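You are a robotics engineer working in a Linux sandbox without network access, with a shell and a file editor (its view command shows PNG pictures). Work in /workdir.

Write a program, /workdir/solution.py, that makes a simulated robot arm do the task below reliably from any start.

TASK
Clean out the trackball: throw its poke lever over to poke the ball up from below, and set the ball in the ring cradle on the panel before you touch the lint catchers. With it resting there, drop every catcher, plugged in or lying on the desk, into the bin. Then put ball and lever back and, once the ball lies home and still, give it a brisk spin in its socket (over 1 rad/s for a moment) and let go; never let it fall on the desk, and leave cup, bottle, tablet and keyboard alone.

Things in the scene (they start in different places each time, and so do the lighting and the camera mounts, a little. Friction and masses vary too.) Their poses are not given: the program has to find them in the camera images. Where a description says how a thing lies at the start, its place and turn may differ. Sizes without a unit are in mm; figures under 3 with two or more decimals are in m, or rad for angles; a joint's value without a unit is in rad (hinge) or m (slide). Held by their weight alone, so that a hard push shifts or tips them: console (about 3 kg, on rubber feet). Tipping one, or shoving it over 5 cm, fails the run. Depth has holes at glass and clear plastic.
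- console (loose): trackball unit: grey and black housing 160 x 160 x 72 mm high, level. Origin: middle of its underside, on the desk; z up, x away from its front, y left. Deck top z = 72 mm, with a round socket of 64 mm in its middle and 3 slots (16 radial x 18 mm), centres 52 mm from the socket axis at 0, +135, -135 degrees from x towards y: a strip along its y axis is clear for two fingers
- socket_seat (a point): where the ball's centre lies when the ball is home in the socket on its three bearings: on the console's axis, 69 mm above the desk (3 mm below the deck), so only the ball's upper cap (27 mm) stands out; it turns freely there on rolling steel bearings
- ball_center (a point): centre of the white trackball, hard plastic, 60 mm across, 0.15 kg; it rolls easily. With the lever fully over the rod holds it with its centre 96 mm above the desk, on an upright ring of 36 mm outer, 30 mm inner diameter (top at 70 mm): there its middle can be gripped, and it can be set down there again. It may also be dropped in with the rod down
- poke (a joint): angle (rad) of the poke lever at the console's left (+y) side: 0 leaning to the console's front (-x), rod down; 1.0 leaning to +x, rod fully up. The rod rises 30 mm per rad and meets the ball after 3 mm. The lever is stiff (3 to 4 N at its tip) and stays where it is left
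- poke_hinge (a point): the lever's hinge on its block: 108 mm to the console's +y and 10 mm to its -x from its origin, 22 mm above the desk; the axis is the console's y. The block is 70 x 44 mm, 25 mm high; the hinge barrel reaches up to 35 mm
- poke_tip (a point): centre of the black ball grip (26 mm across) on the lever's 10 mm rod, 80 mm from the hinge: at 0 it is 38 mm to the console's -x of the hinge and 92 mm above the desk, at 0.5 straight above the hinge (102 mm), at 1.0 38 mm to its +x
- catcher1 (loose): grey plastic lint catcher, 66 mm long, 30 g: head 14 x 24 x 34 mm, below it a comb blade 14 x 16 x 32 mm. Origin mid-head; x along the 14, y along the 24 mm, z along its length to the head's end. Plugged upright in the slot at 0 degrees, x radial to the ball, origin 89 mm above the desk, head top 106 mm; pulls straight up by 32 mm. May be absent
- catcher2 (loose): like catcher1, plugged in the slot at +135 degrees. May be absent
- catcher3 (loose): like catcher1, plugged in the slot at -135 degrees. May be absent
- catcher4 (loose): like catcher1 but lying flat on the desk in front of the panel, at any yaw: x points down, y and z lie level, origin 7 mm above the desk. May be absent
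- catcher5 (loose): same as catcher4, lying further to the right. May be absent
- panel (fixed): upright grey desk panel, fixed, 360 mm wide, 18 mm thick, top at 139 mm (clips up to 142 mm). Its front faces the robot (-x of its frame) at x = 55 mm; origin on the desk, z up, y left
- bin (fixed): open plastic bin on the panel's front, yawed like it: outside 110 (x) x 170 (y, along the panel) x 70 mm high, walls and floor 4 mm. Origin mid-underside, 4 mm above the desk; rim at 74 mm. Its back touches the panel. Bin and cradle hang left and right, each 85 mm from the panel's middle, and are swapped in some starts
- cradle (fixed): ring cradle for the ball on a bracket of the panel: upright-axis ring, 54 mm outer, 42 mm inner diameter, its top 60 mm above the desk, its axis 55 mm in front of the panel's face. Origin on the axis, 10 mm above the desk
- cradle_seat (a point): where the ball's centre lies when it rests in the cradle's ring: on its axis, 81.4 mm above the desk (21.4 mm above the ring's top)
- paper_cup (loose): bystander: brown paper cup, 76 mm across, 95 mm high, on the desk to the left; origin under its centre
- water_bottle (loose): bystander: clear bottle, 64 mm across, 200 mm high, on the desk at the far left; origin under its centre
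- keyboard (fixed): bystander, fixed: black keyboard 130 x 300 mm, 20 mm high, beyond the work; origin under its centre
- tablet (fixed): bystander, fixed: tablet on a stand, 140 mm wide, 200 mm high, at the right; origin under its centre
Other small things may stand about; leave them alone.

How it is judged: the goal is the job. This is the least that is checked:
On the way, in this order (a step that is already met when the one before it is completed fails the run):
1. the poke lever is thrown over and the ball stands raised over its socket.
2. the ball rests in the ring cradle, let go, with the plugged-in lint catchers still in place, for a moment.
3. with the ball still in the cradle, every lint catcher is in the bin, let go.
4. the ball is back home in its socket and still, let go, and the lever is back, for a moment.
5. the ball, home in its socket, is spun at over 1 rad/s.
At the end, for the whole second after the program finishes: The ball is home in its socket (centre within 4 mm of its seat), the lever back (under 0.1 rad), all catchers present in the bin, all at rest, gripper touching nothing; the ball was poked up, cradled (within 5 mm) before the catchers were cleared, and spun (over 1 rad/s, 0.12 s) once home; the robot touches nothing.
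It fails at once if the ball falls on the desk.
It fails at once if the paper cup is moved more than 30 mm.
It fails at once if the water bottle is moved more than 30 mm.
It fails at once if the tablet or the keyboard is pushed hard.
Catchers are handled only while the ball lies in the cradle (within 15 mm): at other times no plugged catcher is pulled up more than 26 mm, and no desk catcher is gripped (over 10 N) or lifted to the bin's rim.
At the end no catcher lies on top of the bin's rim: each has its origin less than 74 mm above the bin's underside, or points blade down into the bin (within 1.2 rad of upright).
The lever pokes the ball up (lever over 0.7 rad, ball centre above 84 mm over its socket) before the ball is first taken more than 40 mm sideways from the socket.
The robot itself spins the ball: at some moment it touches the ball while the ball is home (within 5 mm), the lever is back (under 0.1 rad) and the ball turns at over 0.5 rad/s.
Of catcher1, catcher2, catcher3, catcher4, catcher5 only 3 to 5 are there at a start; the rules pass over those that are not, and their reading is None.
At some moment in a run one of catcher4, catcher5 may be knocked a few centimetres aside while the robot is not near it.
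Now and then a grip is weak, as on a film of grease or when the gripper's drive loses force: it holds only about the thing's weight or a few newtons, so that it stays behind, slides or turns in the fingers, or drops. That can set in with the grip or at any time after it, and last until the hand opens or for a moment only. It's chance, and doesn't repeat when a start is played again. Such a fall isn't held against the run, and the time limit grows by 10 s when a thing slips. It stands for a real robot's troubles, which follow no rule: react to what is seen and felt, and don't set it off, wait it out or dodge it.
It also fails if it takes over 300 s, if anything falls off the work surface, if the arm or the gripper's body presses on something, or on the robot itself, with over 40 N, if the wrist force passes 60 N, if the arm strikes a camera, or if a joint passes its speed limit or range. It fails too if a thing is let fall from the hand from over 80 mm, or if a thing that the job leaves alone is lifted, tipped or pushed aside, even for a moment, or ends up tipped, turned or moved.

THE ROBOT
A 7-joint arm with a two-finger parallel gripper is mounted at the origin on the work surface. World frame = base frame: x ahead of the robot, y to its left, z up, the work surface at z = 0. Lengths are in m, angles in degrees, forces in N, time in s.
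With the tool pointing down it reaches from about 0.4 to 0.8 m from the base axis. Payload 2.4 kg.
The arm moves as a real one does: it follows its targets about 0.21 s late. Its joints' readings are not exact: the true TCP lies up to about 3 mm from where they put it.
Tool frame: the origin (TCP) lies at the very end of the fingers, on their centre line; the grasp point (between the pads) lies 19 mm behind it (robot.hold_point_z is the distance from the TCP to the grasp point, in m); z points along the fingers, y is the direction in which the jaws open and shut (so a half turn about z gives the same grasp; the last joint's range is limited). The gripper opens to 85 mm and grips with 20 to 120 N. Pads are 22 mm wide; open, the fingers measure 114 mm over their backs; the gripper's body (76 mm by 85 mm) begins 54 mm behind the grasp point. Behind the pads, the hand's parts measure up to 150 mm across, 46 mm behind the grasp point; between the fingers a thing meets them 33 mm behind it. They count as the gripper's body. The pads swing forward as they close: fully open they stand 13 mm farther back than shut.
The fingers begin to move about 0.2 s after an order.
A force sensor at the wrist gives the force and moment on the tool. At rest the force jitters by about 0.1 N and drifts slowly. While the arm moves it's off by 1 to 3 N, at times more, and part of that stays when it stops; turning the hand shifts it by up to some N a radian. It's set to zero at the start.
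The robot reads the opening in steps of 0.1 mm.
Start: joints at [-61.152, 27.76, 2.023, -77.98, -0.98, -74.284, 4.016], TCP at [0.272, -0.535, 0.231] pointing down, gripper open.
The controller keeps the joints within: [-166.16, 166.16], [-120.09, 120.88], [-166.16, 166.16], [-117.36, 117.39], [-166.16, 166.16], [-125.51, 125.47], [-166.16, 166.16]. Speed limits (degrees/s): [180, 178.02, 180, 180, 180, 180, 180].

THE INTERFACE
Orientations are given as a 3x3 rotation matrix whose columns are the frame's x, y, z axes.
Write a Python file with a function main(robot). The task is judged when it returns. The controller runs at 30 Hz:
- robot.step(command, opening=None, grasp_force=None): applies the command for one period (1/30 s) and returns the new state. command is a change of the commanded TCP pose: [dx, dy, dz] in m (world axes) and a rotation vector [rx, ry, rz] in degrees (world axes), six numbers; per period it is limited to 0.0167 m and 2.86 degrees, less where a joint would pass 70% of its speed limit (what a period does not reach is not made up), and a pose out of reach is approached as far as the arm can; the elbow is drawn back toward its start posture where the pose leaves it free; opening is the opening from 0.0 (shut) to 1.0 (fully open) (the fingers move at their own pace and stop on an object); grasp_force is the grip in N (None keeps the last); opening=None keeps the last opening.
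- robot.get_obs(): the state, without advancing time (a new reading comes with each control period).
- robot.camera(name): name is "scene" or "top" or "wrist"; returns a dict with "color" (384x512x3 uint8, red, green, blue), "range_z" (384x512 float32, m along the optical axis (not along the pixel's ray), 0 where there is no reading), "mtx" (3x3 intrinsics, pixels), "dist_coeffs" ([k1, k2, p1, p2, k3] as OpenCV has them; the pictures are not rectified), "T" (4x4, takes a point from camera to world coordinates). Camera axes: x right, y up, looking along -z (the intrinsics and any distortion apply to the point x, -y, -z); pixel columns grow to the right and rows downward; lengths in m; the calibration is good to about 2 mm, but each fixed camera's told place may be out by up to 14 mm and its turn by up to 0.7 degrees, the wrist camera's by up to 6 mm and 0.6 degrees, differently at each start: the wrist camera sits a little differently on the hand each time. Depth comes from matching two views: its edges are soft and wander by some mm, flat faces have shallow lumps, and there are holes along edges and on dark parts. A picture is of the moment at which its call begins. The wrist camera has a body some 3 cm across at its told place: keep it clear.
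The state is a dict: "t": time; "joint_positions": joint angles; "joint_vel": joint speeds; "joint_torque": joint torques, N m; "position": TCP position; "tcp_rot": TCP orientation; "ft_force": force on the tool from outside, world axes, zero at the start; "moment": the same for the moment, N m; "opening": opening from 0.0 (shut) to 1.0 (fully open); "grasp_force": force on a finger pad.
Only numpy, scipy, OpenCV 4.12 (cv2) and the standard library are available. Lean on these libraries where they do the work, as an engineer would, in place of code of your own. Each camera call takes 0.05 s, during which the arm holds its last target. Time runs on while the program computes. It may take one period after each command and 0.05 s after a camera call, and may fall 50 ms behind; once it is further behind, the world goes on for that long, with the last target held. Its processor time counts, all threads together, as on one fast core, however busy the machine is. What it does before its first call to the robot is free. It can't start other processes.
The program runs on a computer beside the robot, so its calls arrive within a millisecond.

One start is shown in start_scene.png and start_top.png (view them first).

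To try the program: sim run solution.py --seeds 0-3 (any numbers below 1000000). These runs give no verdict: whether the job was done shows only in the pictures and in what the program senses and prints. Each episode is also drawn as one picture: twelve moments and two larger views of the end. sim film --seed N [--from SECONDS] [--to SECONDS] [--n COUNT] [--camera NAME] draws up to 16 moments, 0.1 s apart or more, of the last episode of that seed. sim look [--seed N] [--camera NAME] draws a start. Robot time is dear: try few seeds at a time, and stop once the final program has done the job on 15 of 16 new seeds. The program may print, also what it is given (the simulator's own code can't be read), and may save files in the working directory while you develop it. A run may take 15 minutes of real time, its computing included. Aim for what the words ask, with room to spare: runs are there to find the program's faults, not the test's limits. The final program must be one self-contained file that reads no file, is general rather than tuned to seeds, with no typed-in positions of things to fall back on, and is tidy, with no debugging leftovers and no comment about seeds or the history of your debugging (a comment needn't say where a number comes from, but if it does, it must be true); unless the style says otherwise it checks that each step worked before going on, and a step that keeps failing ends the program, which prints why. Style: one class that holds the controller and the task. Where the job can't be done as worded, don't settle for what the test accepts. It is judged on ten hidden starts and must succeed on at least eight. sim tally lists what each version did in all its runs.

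View /workdir/start_scene.png

View /workdir/start_top.png

```bash
cd /workdir; ls -la; sim --help; nproc; python3 -c "import numpy, scipy, cv2, sys; print(sys.version, numpy.__version__, scipy.__version__, cv2.__version__)"
```

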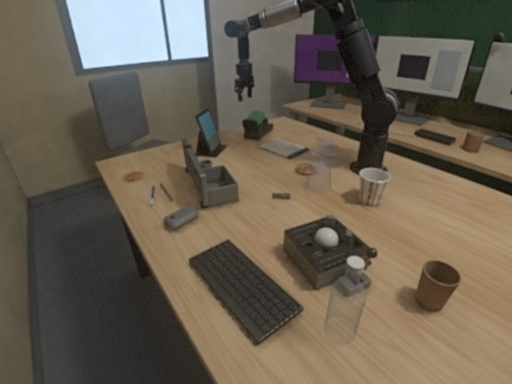

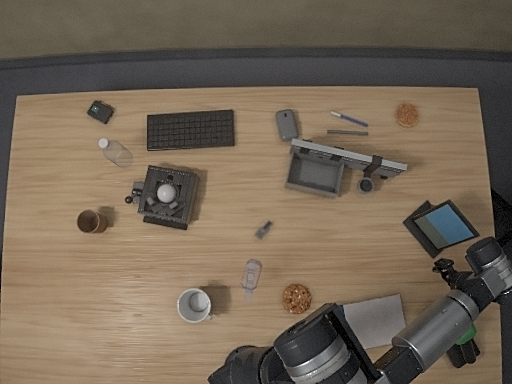

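```text
total 536
drwxr-xr-x  3 agent agent   4096 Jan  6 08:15 .
drwxr-xr-x 23 root  root    4096 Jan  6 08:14 ..
drwxr-xr-x  2 agent agent   4096 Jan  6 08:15 pics
-rw-r--r--  1 agent agent 260143 Jan  1  1970 start_scene.png
-rw-r--r--  1 agent agent 271760 Jan  1  1970 start_top.png
usage: sim [-h] {run,look,film,tally} ...

positional arguments:
  {run,look,film,tally}

options:
  -h, --help            show this help message and exit
4
3.13.15 (main, Aug  5 2026, 12:25:43) [GCC 15.3.0] 2.3.5 1.16.1 4.12.0
```

```bash
cd /workdir; for c in run look film tally; do sim $c --help; done; ls pics; sim tally
```

```text
usage: sim run [-h] [--seeds SEEDS] [--film] program

positional arguments:
  program

options:
  -h, --help     show this help message and exit
  --seeds SEEDS
  --film
usage: sim look [-h] [--seed SEED] [--camera CAMERA]

options:
  -h, --help       show this help message and exit
  --seed SEED
  --camera CAMERA
usage: sim film [-h] [--seed SEED] [--from START] [--to STOP] [--n N]
                [--camera CAMERA]

options:
  -h, --help       show this help message and exit
  --seed SEED
  --from START
  --to STOP
  --n N
  --camera CAMERA
usage: sim tally [-h] [program]

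positional arguments:
  program

options:
  -h, --help  show this help message and exit
no runs yet
```

```bash
cd /workdir; for s in 1 2 3 4 5 6; do sim look --seed $s --camera top; done; sim look --seed 1 --camera wrist; ls pics
```

```text
picture: /workdir/pics/look_1.png
picture: /workdir/pics/look_2.png
picture: /workdir/pics/look_3.png
picture: /workdir/pics/look_4.png
picture: /workdir/pics/look_5.png
picture: /workdir/pics/look_6.png
picture: /workdir/pics/look_7.png
look_1.png
look_2.png
look_3.png
look_4.png
look_5.png
look_6.png
look_7.png
```

```bash
cd /workdir; python3 -c "
import cv2,numpy as np
im=[cv2.imread(f'pics/look_{i}.png') for i in range(1,8)]
print([i.shape for i in im])
cv2.imwrite('m.png',np.vstack([np.hstack(im[:3]),np.hstack(im[3:6])]))"
```

View /workdir/m.png

View /workdir/pics/look_7.png

```text
[(384, 512, 3), (384, 512, 3), (384, 512, 3), (384, 512, 3), (384, 512, 3), (384, 512, 3), (384, 512, 3)]
```

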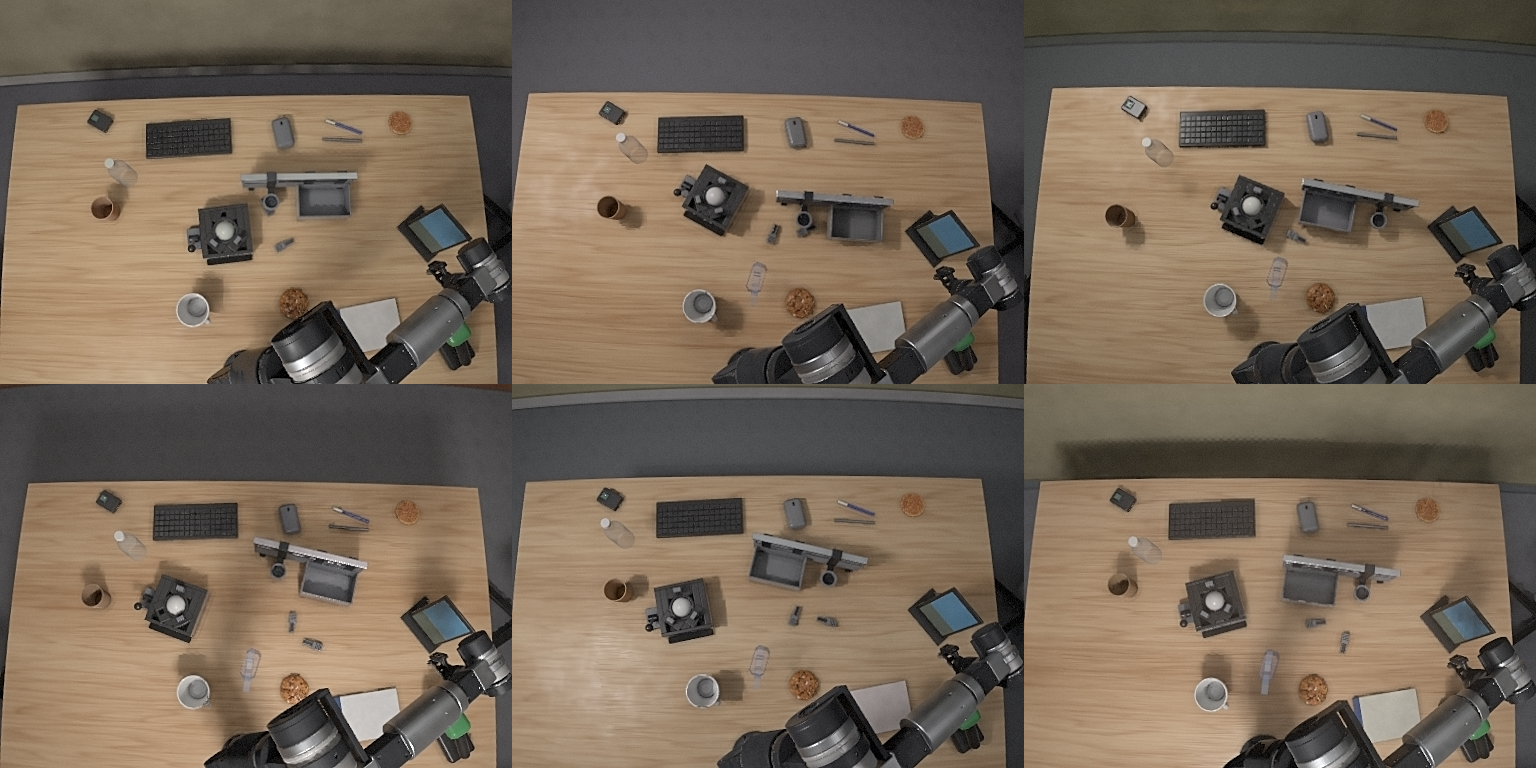

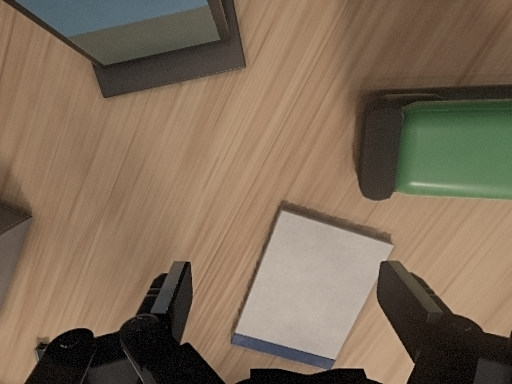

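```bash
cd /workdir; mkdir -p d; cat > cap.py <<'E'
import numpy as np, pickle, time
def main(robot):
    o=robot.get_obs(); print(o, robot.hold_point_z, [a for a in dir(robot) if not a.startswith('_')])
    d={n:robot.camera(n) for n in ('scene','top','wrist')}
    d['obs']=o
    for n in ('scene','top','wrist'): print(n,d[n]['mtx'],d[n]['dist_coeffs'],d[n]['T'])
    import glob
    pickle.dump(d,open('d/cap%d.pkl'%len(glob.glob('d/cap*')),'wb'))
E
sim run cap.py --seeds 2-3; ls d; for s in $(seq 7 18); do sim look --seed $s --camera top; done; ls pics
```

```text
seed 2: ran (1.45 s)
  peaks (forces smoothed over 0.04 s; joint_speed as a share of its limit): {'wrist_N': 0.02, 'joint_speed': 0.0}
  printed:
    {'t': 0.0, 'joint_positions': array([-61.15146285,  27.76100735,   2.02664767, -78.02905941,
            -0.97484277, -74.28377589,   4.01648417]), 'joint_vel': array([ 0.07127849,  0.04313586,  0.08150447, -0.07330494,  0.05708145,
            0.02664353,  0.02281436]), 'joint_torque': array([-5.77424796e-02, -3.92345701e+01, -1.58737306e+00,  1.42449985e+01,
           -6.03402183e-01,  6.55629991e-03, -9.50497671e-03]), 'position': array([ 0.27150274, -0.53462124,  0.23090335]), 'tcp_rot': array([[ 4.52831685e-01, -8.91595920e-01, -4.24578302e-04],
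           [-8.91595464e-01, -4.52831883e-01,  9.02717335e-04],
           [-9.97121685e-04, -3.02269242e-05, -9.99999502e-01]]), 'ft_force': array([0., 0., 0.]), 'moment': array([ 0.00127666,  0.00666043, -0.00362752]), 'grasp_force': 0.0, 'opening': 1.0001170960187353} 0.0187 ['Unreachable', 'camera', 'get_obs', 'hold_point_z', 'step']
    scene [[282.21128123   0.         255.73762657]
     [  0.         282.21128123 187.74464617]
     [  0.           0.           1.        ]] [-0.0579673  0.         0.         0.         0.       ] [[-0.80642978 -0.32620399  0.49321595  1.02855665]
     [ 0.59104877 -0.41893623  0.689314    0.60921669]
     [-0.01823094  0.84739801  0.53064512  0.55921177]
     [ 0.          0.          0.          1.        ]]
    top [[401.4748663    0.         255.10404091]
     [  0.         401.4748663  195.01684093]
     [  0.           0.           1.        ]] [-0.12329289  0.          0.          0.          0.        ] [[ 0.0106704   0.98344531 -0.18089073  0.3431257 ]
     [-0.99966987  0.01471988  0.02105868 -0.01608286]
     [ 0.02337275  0.18060631  0.98327772  1.35211251]
     [ 0.          0.          0.          1.        ]]
    wrist [[320.99955275   0.         252.6524933 ]
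     [  0.         320.99955275 193.26226408]
     [  0.           0.           1.        ]] [0.02252768 0.         0.         0.         0.        ] [[-0.89166351  0.42915995  0.14407611  0.32515418]
     [-0.45269758 -0.84603211 -0.28159293 -0.5992652 ]
     [ 0.00104461 -0.31630904  0.94865563  0.37236112]
     [ 0.          0.          0.          1.        ]]
seed 3: ran (1.45 s)
  peaks (forces smoothed over 0.04 s; joint_speed as a share of its limit): {'wrist_N': 0.02, 'joint_speed': 0.0}
  printed:
    {'t': 0.0, 'joint_positions': array([-61.1516769 ,  27.76096764,   2.02642724, -78.02908449,
            -0.97430563, -74.28406923,   4.01655376]), 'joint_vel': array([ 0.00587374,  0.06786526, -0.01831251, -0.0441312 , -0.00362382,
           -0.08077151,  0.00647431]), 'joint_torque': array([ 2.77606631e-03, -3.92091150e+01, -1.55625192e+00,  1.41905605e+01,
           -6.04951905e-01,  4.11547869e-02,  6.64787588e-02]), 'position': array([ 0.27150021, -0.53461991,  0.23090335]), 'tcp_rot': array([[ 4.52821975e-01, -8.91600854e-01, -4.20916892e-04],
           [-8.91600389e-01, -4.52822169e-01,  9.10653275e-04],
           [-1.00253974e-03, -3.70741498e-05, -9.99999497e-01]]), 'ft_force': array([0., 0., 0.]), 'moment': array([-0.00337378, -0.00469016, -0.00717207]), 'grasp_force': 0.0, 'opening': 1.0001170960187353} 0.0187 ['Unreachable', 'camera', 'get_obs', 'hold_point_z', 'step']
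    scene [[282.21128123   0.         255.73762657]
     [  0.         282.21128123 187.74464617]
     [  0.           0.           1.        ]] [-0.0579673  0.         0.         0.         0.       ] [[-0.80586898 -0.32269304  0.49643166  1.03098218]
     [ 0.59201567 -0.4255132   0.68443843  0.59419568]
     [-0.00962529  0.84546302  0.53394722  0.56198694]
     [ 0.          0.          0.          1.        ]]
    top [[401.4748663    0.         255.10404091]
     [  0.         401.4748663  195.01684093]
     [  0.           0.           1.        ]] [-0.12329289  0.          0.          0.          0.        ] [[ 2.34717419e-02  9.88314898e-01 -1.50607901e-01  3.56276040e-01]
     [-9.99723941e-01  2.30443974e-02 -4.58236983e-03 -3.15836047e-02]
     [-1.05815606e-03  1.50673880e-01  9.88582957e-01  1.34911316e+00]
     [ 0.00000000e+00  0.00000000e+00  0.00000000e+00  1.00000000e+00]]
    wrist [[320.99955275   0.         252.6524933 ]
     [  0.         320.99955275 193.26226408]
     [  0.           0.           1.        ]] [0.02252768 0.         0.         0.         0.        ] [[-0.89166351  0.42915995  0.14407611  0.32514514]
     [-0.45269758 -0.84603211 -0.28159293 -0.5992743 ]
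     [ 0.00104461 -0.31630904  0.94865563  0.37236077]
     [ 0.          0.          0.          1.        ]]
2 run
cap0.pkl
cap1.pkl
picture: /workdir/pics/look_8.png
picture: /workdir/pics/look_9.png
picture: /workdir/pics/look_10.png
picture: /workdir/pics/look_11.png
picture: /workdir/pics/look_12.png
picture: /workdir/pics/look_13.png
picture: /workdir/pics/look_14.png
picture: /workdir/pics/look_15.png
picture: /workdir/pics/look_16.png
picture: /workdir/pics/look_17.png
picture: /workdir/pics/look_18.png
picture: /workdir/pics/look_19.png
look_1.png
look_10.png
look_11.png
look_12.png
look_13.png
look_14.png
look_15.png
look_16.png
look_17.png
look_18.png
look_19.png
look_2.png
look_3.png
look_4.png
look_5.png
look_6.png
look_7.png
look_8.png
look_9.png
```

```bash
cd /workdir; python3 -c "
import cv2,numpy as np
im=[cv2.resize(cv2.imread(f'pics/look_{i}.png')[100:340,70:470],None,fx=1.3,fy=1.3) for i in range(8,20)]
cv2.imwrite('m.png',np.vstack([np.hstack(im[i:i+3]) for i in range(0,12,3)]))"
cat > u.py <<'E'
import numpy as np, cv2, pickle
def cloud(c):
    h,w=c['range_z'].shape
    uv=np.stack(np.meshgrid(np.arange(w),np.arange(h)),-1).reshape(-1,1,2).astype(np.float32)
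    n=cv2.undistortPoints(uv,c['mtx'],c['dist_coeffs']).reshape(h,w,2)
    z=c['range_z']
    P=np.dstack([n[...,0]*z,-n[...,1]*z,-z])
    W=P@c['T'][:3,:3].T+c['T'][:3,3]
    W[z<=0]=np.nan
    return W
def hm(W,lo=-0.01,hi=0.15):
    z=W[...,2]; im=cv2.applyColorMap(np.clip((np.nan_to_num(z)-lo)/(hi-lo)*255,0,255).astype(np.uint8),cv2.COLORMAP_TURBO); im[np.isnan(z)]=0; return im
E
python3 -c "
from u import *
d=pickle.load(open('d/cap0.pkl','rb'))
r=[np.hstack([d[n]['color'][...,::-1],hm(cloud(d[n]))]) for n in ('top','scene','wrist')]
cv2.imwrite('m2.png',cv2.resize(np.vstack(r),None,fx=1.4,fy=1.4))
o=d['obs'];T=np.eye(4);T[:3,:3]=o['tcp_rot'];T[:3,3]=o['position'];print(np.linalg.inv(T)@d['wrist']['T'])
"
```

View /workdir/m.png

View /workdir/m2.png

```text
[[-1.40543803e-04  9.48972725e-01  3.15358127e-01  8.17956681e-02]
 [ 9.99999405e-01  4.74445668e-04 -9.82033606e-04 -1.85581708e-02]
 [-1.08154340e-03  3.15357801e-01 -9.48972227e-01 -1.41538808e-01]
 [ 0.00000000e+00  0.00000000e+00  0.00000000e+00  1.00000000e+00]]
```

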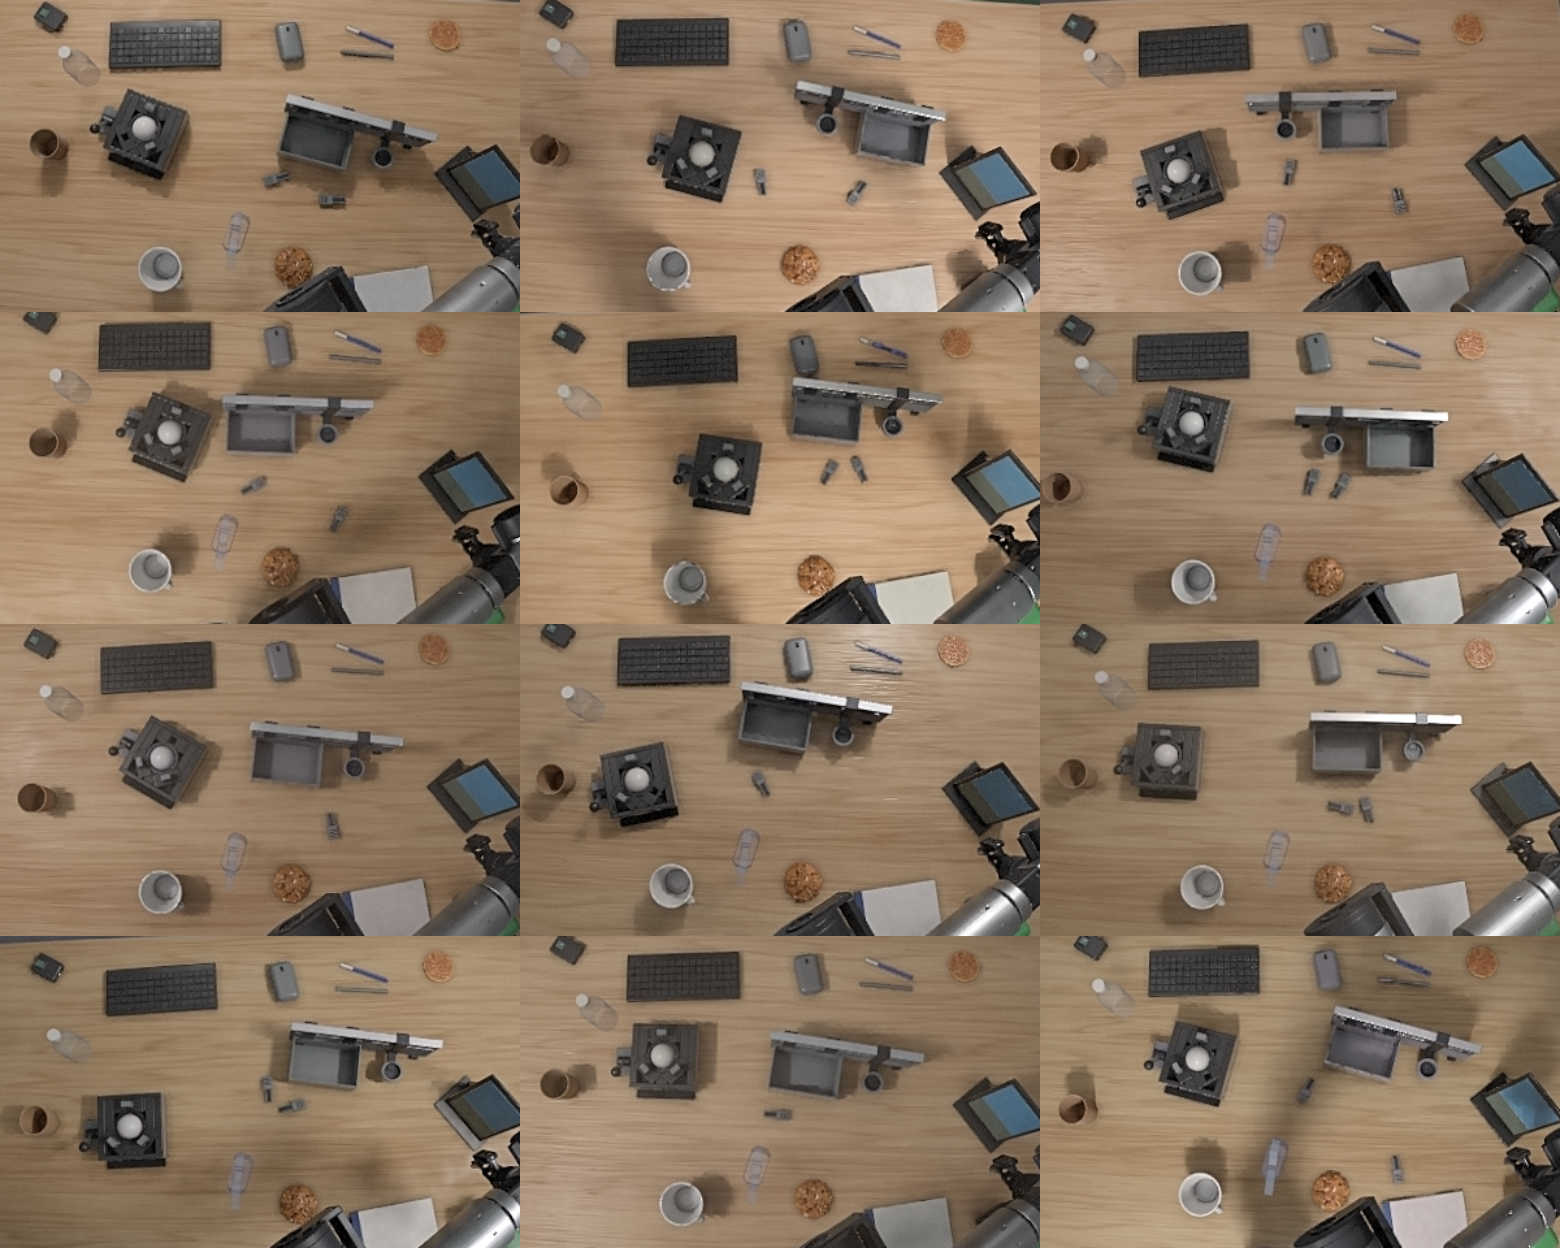

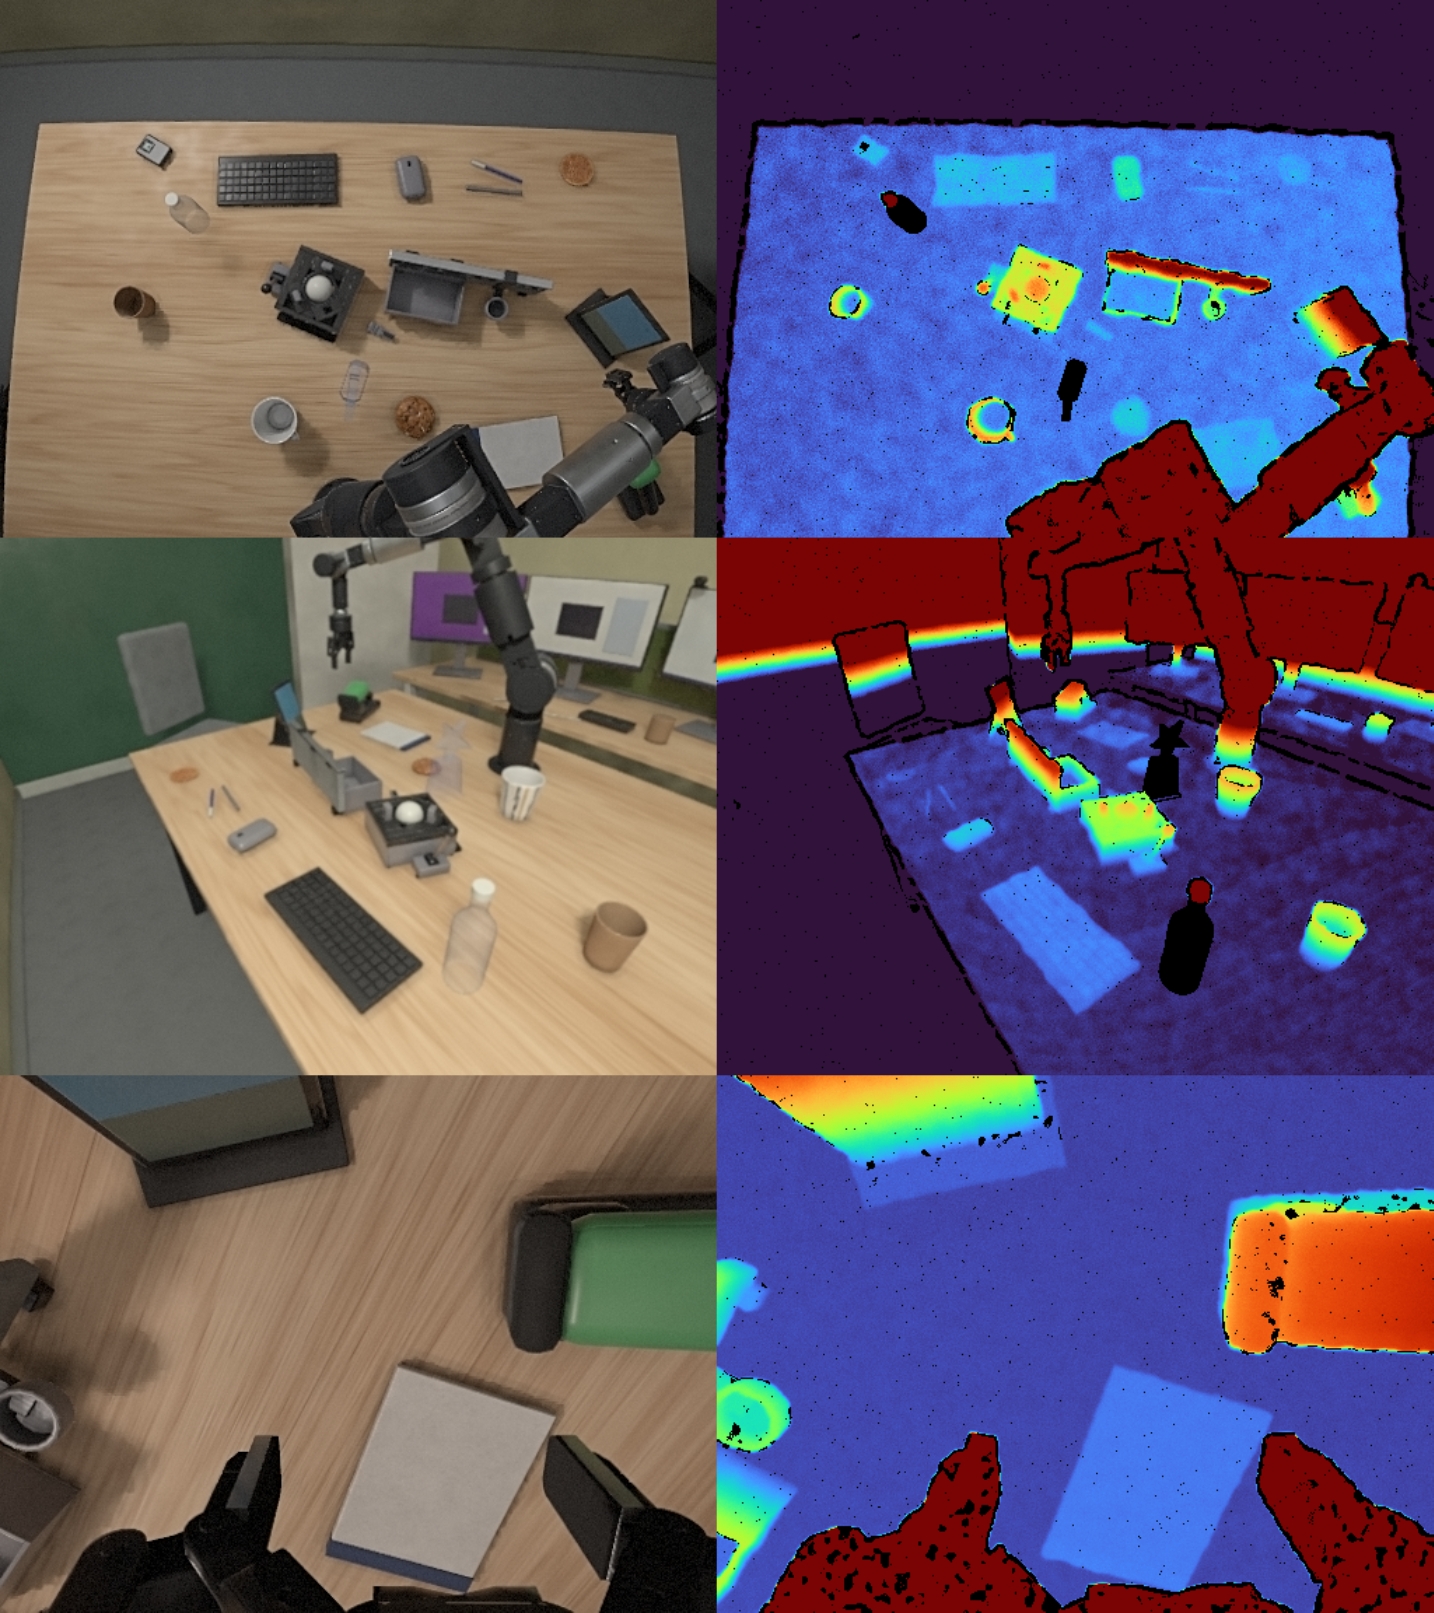

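```bash
cd /workdir; cat > cap2.py <<'E'
import numpy as np, pickle, cv2, glob
from scipy.spatial.transform import Rotation as Ro
from scipy import ndimage as ni
def cloud(c):
    h,w=c['range_z'].shape
    uv=np.stack(np.meshgrid(np.arange(w),np.arange(h)),-1).reshape(-1,1,2).astype(np.float32)
    n=cv2.undistortPoints(uv,c['mtx'],c['dist_coeffs']).reshape(h,w,2)
    z=c['range_z']
    P=np.dstack([n[...,0]*z,-n[...,1]*z,-z])
    W=P@c['T'][:3,:3].T+c['T'][:3,3]
    W[z<=0]=np.nan
    return W
def coarse(c):
    W=cloud(c); P=W[np.isfinite(W[...,2])]; m=np.abs(P[:,2])<.035
    for t in (.015,.008,.005):
        A=np.c_[P[m,:2],np.ones(m.sum())]; k=np.linalg.lstsq(A,P[m,2],rcond=None)[0]
        m=np.abs(P[:,2]-P[:,:2]@k[:2]-k[2])<t
    z=W[...,2]-W[...,:2]@k[:2]-k[2]
    M=ni.binary_closing((z>.06)&(z<.115),iterations=2)
    D=ni.distance_transform_edt(M); i=np.unravel_index(D.argmax(),D.shape)
    con=np.nanmedian(W[i[0]-3:i[0]+4,i[1]-3:i[1]+4].reshape(-1,3),0)
    L,n=ni.label((z>.12)&(z<.155)); best=None
    for j in range(1,n+1):
        p=W[L==j][:,:2].astype(np.float32)
        if len(p)<100: continue
        r=cv2.minAreaRect(p); e=abs(max(r[1])-.36)+min(r[1])
        if best is None or e<best[0]: best=(e,r)
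    return con,best[1],k
def R(y): return Ro.from_euler('z',y,degrees=True).as_matrix()@np.diag([1,-1,-1.])
def main(robot):
    d={n:robot.camera(n) for n in ('scene','top')}
    con,pan,k=coarse(d['top']); print(con,pan,k)
    o=robot.get_obs(); cur=[o['position'].copy(),np.degrees(np.arctan2(o['tcp_rot'][1,0],o['tcp_rot'][0,0]))]
    log=[]; views=[]
    def step(c,**k):
        o=robot.step(c,**k); log.append((np.array(c),o)); return o
    def go(p,y,**k):
        p=np.array(p); T=max(np.linalg.norm(p-cur[0])/.2,abs(y-cur[1])/50,.4); n=int(T*30)
        s=np.diff(.5-.5*np.cos(np.linspace(0,np.pi,n+1)))
        for a in s: step([*(a*(p-cur[0])),0,0,a*(y-cur[1])],**k)
        cur[:]=p,y
        for i in range(15): o=step([0]*6)
        print(np.round(p,4),y,np.round((o['position']-p)*1000,2),np.round(Ro.from_matrix(o['tcp_rot']@R(y).T).as_rotvec(degrees=True),2),np.round(o['joint_positions']),np.round(o['ft_force'],2))
        views.append((o,robot.camera('wrist')))
    go(cur[0]+[0,0,.06],cur[1])
    px,py=pan[0]
    go([px-.15,py,.28],0)
    go([px-.07,py+.085,.19],0)
    go([px-.07,py-.085,.19],0)
    go([px-.2,py+.08,.25],0)
    go([con[0],con[1],.22],-90)
    go([con[0],con[1],.22],0)
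    go([con[0],con[1],.22],90)
    go([con[0],con[1],.15],0)
    d['top2']=robot.camera('top');d['scene2']=robot.camera('scene')
    go([con[0],con[1],.15],0,opening=0.0); go([con[0],con[1],.15],0,opening=0.0)
    d['views']=views; d['log']=log
    pickle.dump(d,open('d/w%d.pkl'%len(glob.glob('d/w*')),'wb'))
E
python3 -c "
from cap2 import *
for i in (0,1): print(coarse(pickle.load(open(f'd/cap{i}.pkl','rb'))['top']))"; sim run cap2.py --seeds 2-3
```

```text
(array([0.51190755, 0.05789077, 0.10782077]), ((0.5523325204849243, -0.2757928967475891), (0.35535770654678345, 0.028492452576756477), 79.74870300292969), array([-0.00264893, -0.00834114,  0.01344622]))
(array([0.57320357, 0.09790279, 0.0895411 ]), ((0.5593913197517395, -0.2543736696243286), (0.352263867855072, 0.028530852869153023), 87.3187484741211), array([0.00296978, 0.00190557, 0.00828125]))
seed 2: ran (20.12 s)
  peaks (forces smoothed over 0.04 s; joint_speed as a share of its limit): {'wrist_N': 0.94, 'joint_speed': 0.58}
  printed:
    [0.57390449 0.09864602 0.08773638] ((0.5590312480926514, -0.25466495752334595), (0.35291504859924316, 0.027882609516382217), 87.13955688476562) [0.00295046 0.00191585 0.00828893]
    [ 0.2715 -0.5346  0.2909] -63.074966388437886 [ 0.08 -0.18 -0.66] [ 0.05  0.02 -0.  ] [-62.  26.   3. -72.  -1. -82.   4.] [-0.06  0.01  0.06]
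    [ 0.409  -0.2547  0.28  ] 0 [-0.95 -0.6   0.15] [-0.01  0.07 -0.08] [-37.  10.  10. -95.  -2. -75. -26.] [-0.12  1.31 -0.05]
    [ 0.489  -0.1697  0.19  ] 0 [-0.75 -1.23  0.78] [-0.06  0.03 -0.05] [-23.  18.   9. -98.  -3. -64. -13.] [-0.19  1.4   0.14]
    [ 0.489  -0.3397  0.19  ] 0 [0.22 0.39 0.68] [-0.02 -0.02  0.03] [-35.  28.   5. -83.  -2. -69. -30.] [-0.02  1.39  0.06]
    [ 0.359  -0.1747  0.25  ] 0 [ 0.51 -0.96 -0.15] [ 0.01  0.05 -0.03] [ -21.    2.   -1. -108.    0.  -69.  -21.] [-0.22  1.46  0.09]
    [0.5739 0.0986 0.22  ] -90 [-0.17 -1.03  0.61] [-0.03 -0.02  0.05] [ 11.  26.   3. -83.  -2. -72. 104.] [-0.39 -0.69  0.25]
    [0.5739 0.0986 0.22  ] 0 [-0.12 -0.55  0.86] [-0.02 -0.02 -0.07] [  4.  24.  12. -85.  -5. -72.  17.] [0.04 1.39 0.06]
    [0.5739 0.0986 0.22  ] 90 [ 0.11 -0.38  0.68] [-0.01 -0.03 -0.07] [  2.  24.  16. -85.  -7. -72. -71.] [-1.97  1.84 -0.03]
    [0.5739 0.0986 0.15  ] 0 [ 0.    0.11 -0.2 ] [0.01 0.06 0.06] [ 16.  31.  -5. -86.   3. -63.  11.] [-0.14  1.38  0.11]
    [0.5739 0.0986 0.15  ] 0 [ 0.13 -0.35  0.36] [-0.    0.01 -0.  ] [ 15.  31.  -3. -86.   2. -63.  12.] [-0.01  1.35 -0.09]
    [0.5739 0.0986 0.15  ] 0 [ 0.12 -0.34  0.36] [-0.    0.01 -0.  ] [ 15.  30.  -2. -87.   1. -63.  12.] [-0.    1.39  0.03]
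seed 3: ran (20.02 s)
  peaks (forces smoothed over 0.04 s; joint_speed as a share of its limit): {'wrist_N': 0.96, 'joint_speed': 0.58}
  printed:
    [0.51163635 0.05779366 0.10890207] ((0.5519989728927612, -0.2762923836708069), (0.35633108019828796, 0.026801008731126785), 79.80010986328125) [-0.00265482 -0.00833571  0.01345311]
    [ 0.2715 -0.5346  0.2909] -63.07515144742012 [ 0.08 -0.18 -0.66] [ 0.05  0.02 -0.  ] [-62.  26.   3. -72.  -1. -82.   4.] [ 0.01 -0.05 -0.35]
    [ 0.402  -0.2763  0.28  ] 0 [-1.   -0.53  0.15] [-0.01  0.08 -0.09] [-39.  10.  10. -94.  -2. -75. -29.] [-1.27  0.05 -0.23]
    [ 0.482  -0.1913  0.19  ] 0 [-1.01 -1.13  0.57] [-0.05  0.07 -0.05] [-25.  18.   9. -98.  -3. -64. -15.] [-1.07  0.27 -0.05]
    [ 0.482  -0.3613  0.19  ] 0 [0.04 0.05 0.76] [-0.08  0.02  0.05] [-37.  29.   5. -82.  -3. -69. -32.] [-1.06  0.27 -0.05]
    [ 0.352  -0.1963  0.25  ] 0 [ 0.5  -0.96 -0.15] [ 0.01  0.05 -0.03] [ -24.    3.   -1. -108.    0.  -70.  -24.] [-1.09  0.07 -0.19]
    [0.5116 0.0578 0.22  ] -90 [-0.18 -0.9   0.51] [-0.02 -0.01  0.05] [  8.  17.   3. -94.  -1. -68. 101.] [ 0.13 -0.65 -0.07]
    [0.5116 0.0578 0.22  ] 0 [-0.18 -0.52  0.58] [-0.02  0.01 -0.07] [  4.  17.   8. -96.  -3. -68.  13.] [-1.22  0.22 -0.25]
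    [0.5116 0.0578 0.22  ] 90 [ 0.12 -0.38  0.47] [-0.01 -0.02 -0.07] [  2.  16.  10. -96.  -3. -68. -77.] [-1.93 -1.27 -0.16]
    [0.5116 0.0578 0.15  ] 0 [0.05 0.06 0.03] [0.03 0.04 0.04] [ 16.  24.  -7. -97.   3. -59.   7.] [-1.27  0.19  0.06]
    [0.5116 0.0578 0.15  ] 0 [ 0.12 -0.35  0.35] [-0.    0.01 -0.  ] [ 15.  23.  -6. -98.   3. -59.   8.] [-1.39  0.32 -0.08]
    [0.5116 0.0578 0.15  ] 0 [ 0.12 -0.34  0.35] [-0.    0.01 -0.  ] [ 14.  23.  -5. -98.   2. -59.   8.] [-1.16  0.32 -0.06]
seed 2 drawn, picture: /workdir/pics/film_4_2.png
seed 3 drawn, picture: /workdir/pics/film_4_3.png
2 run
```

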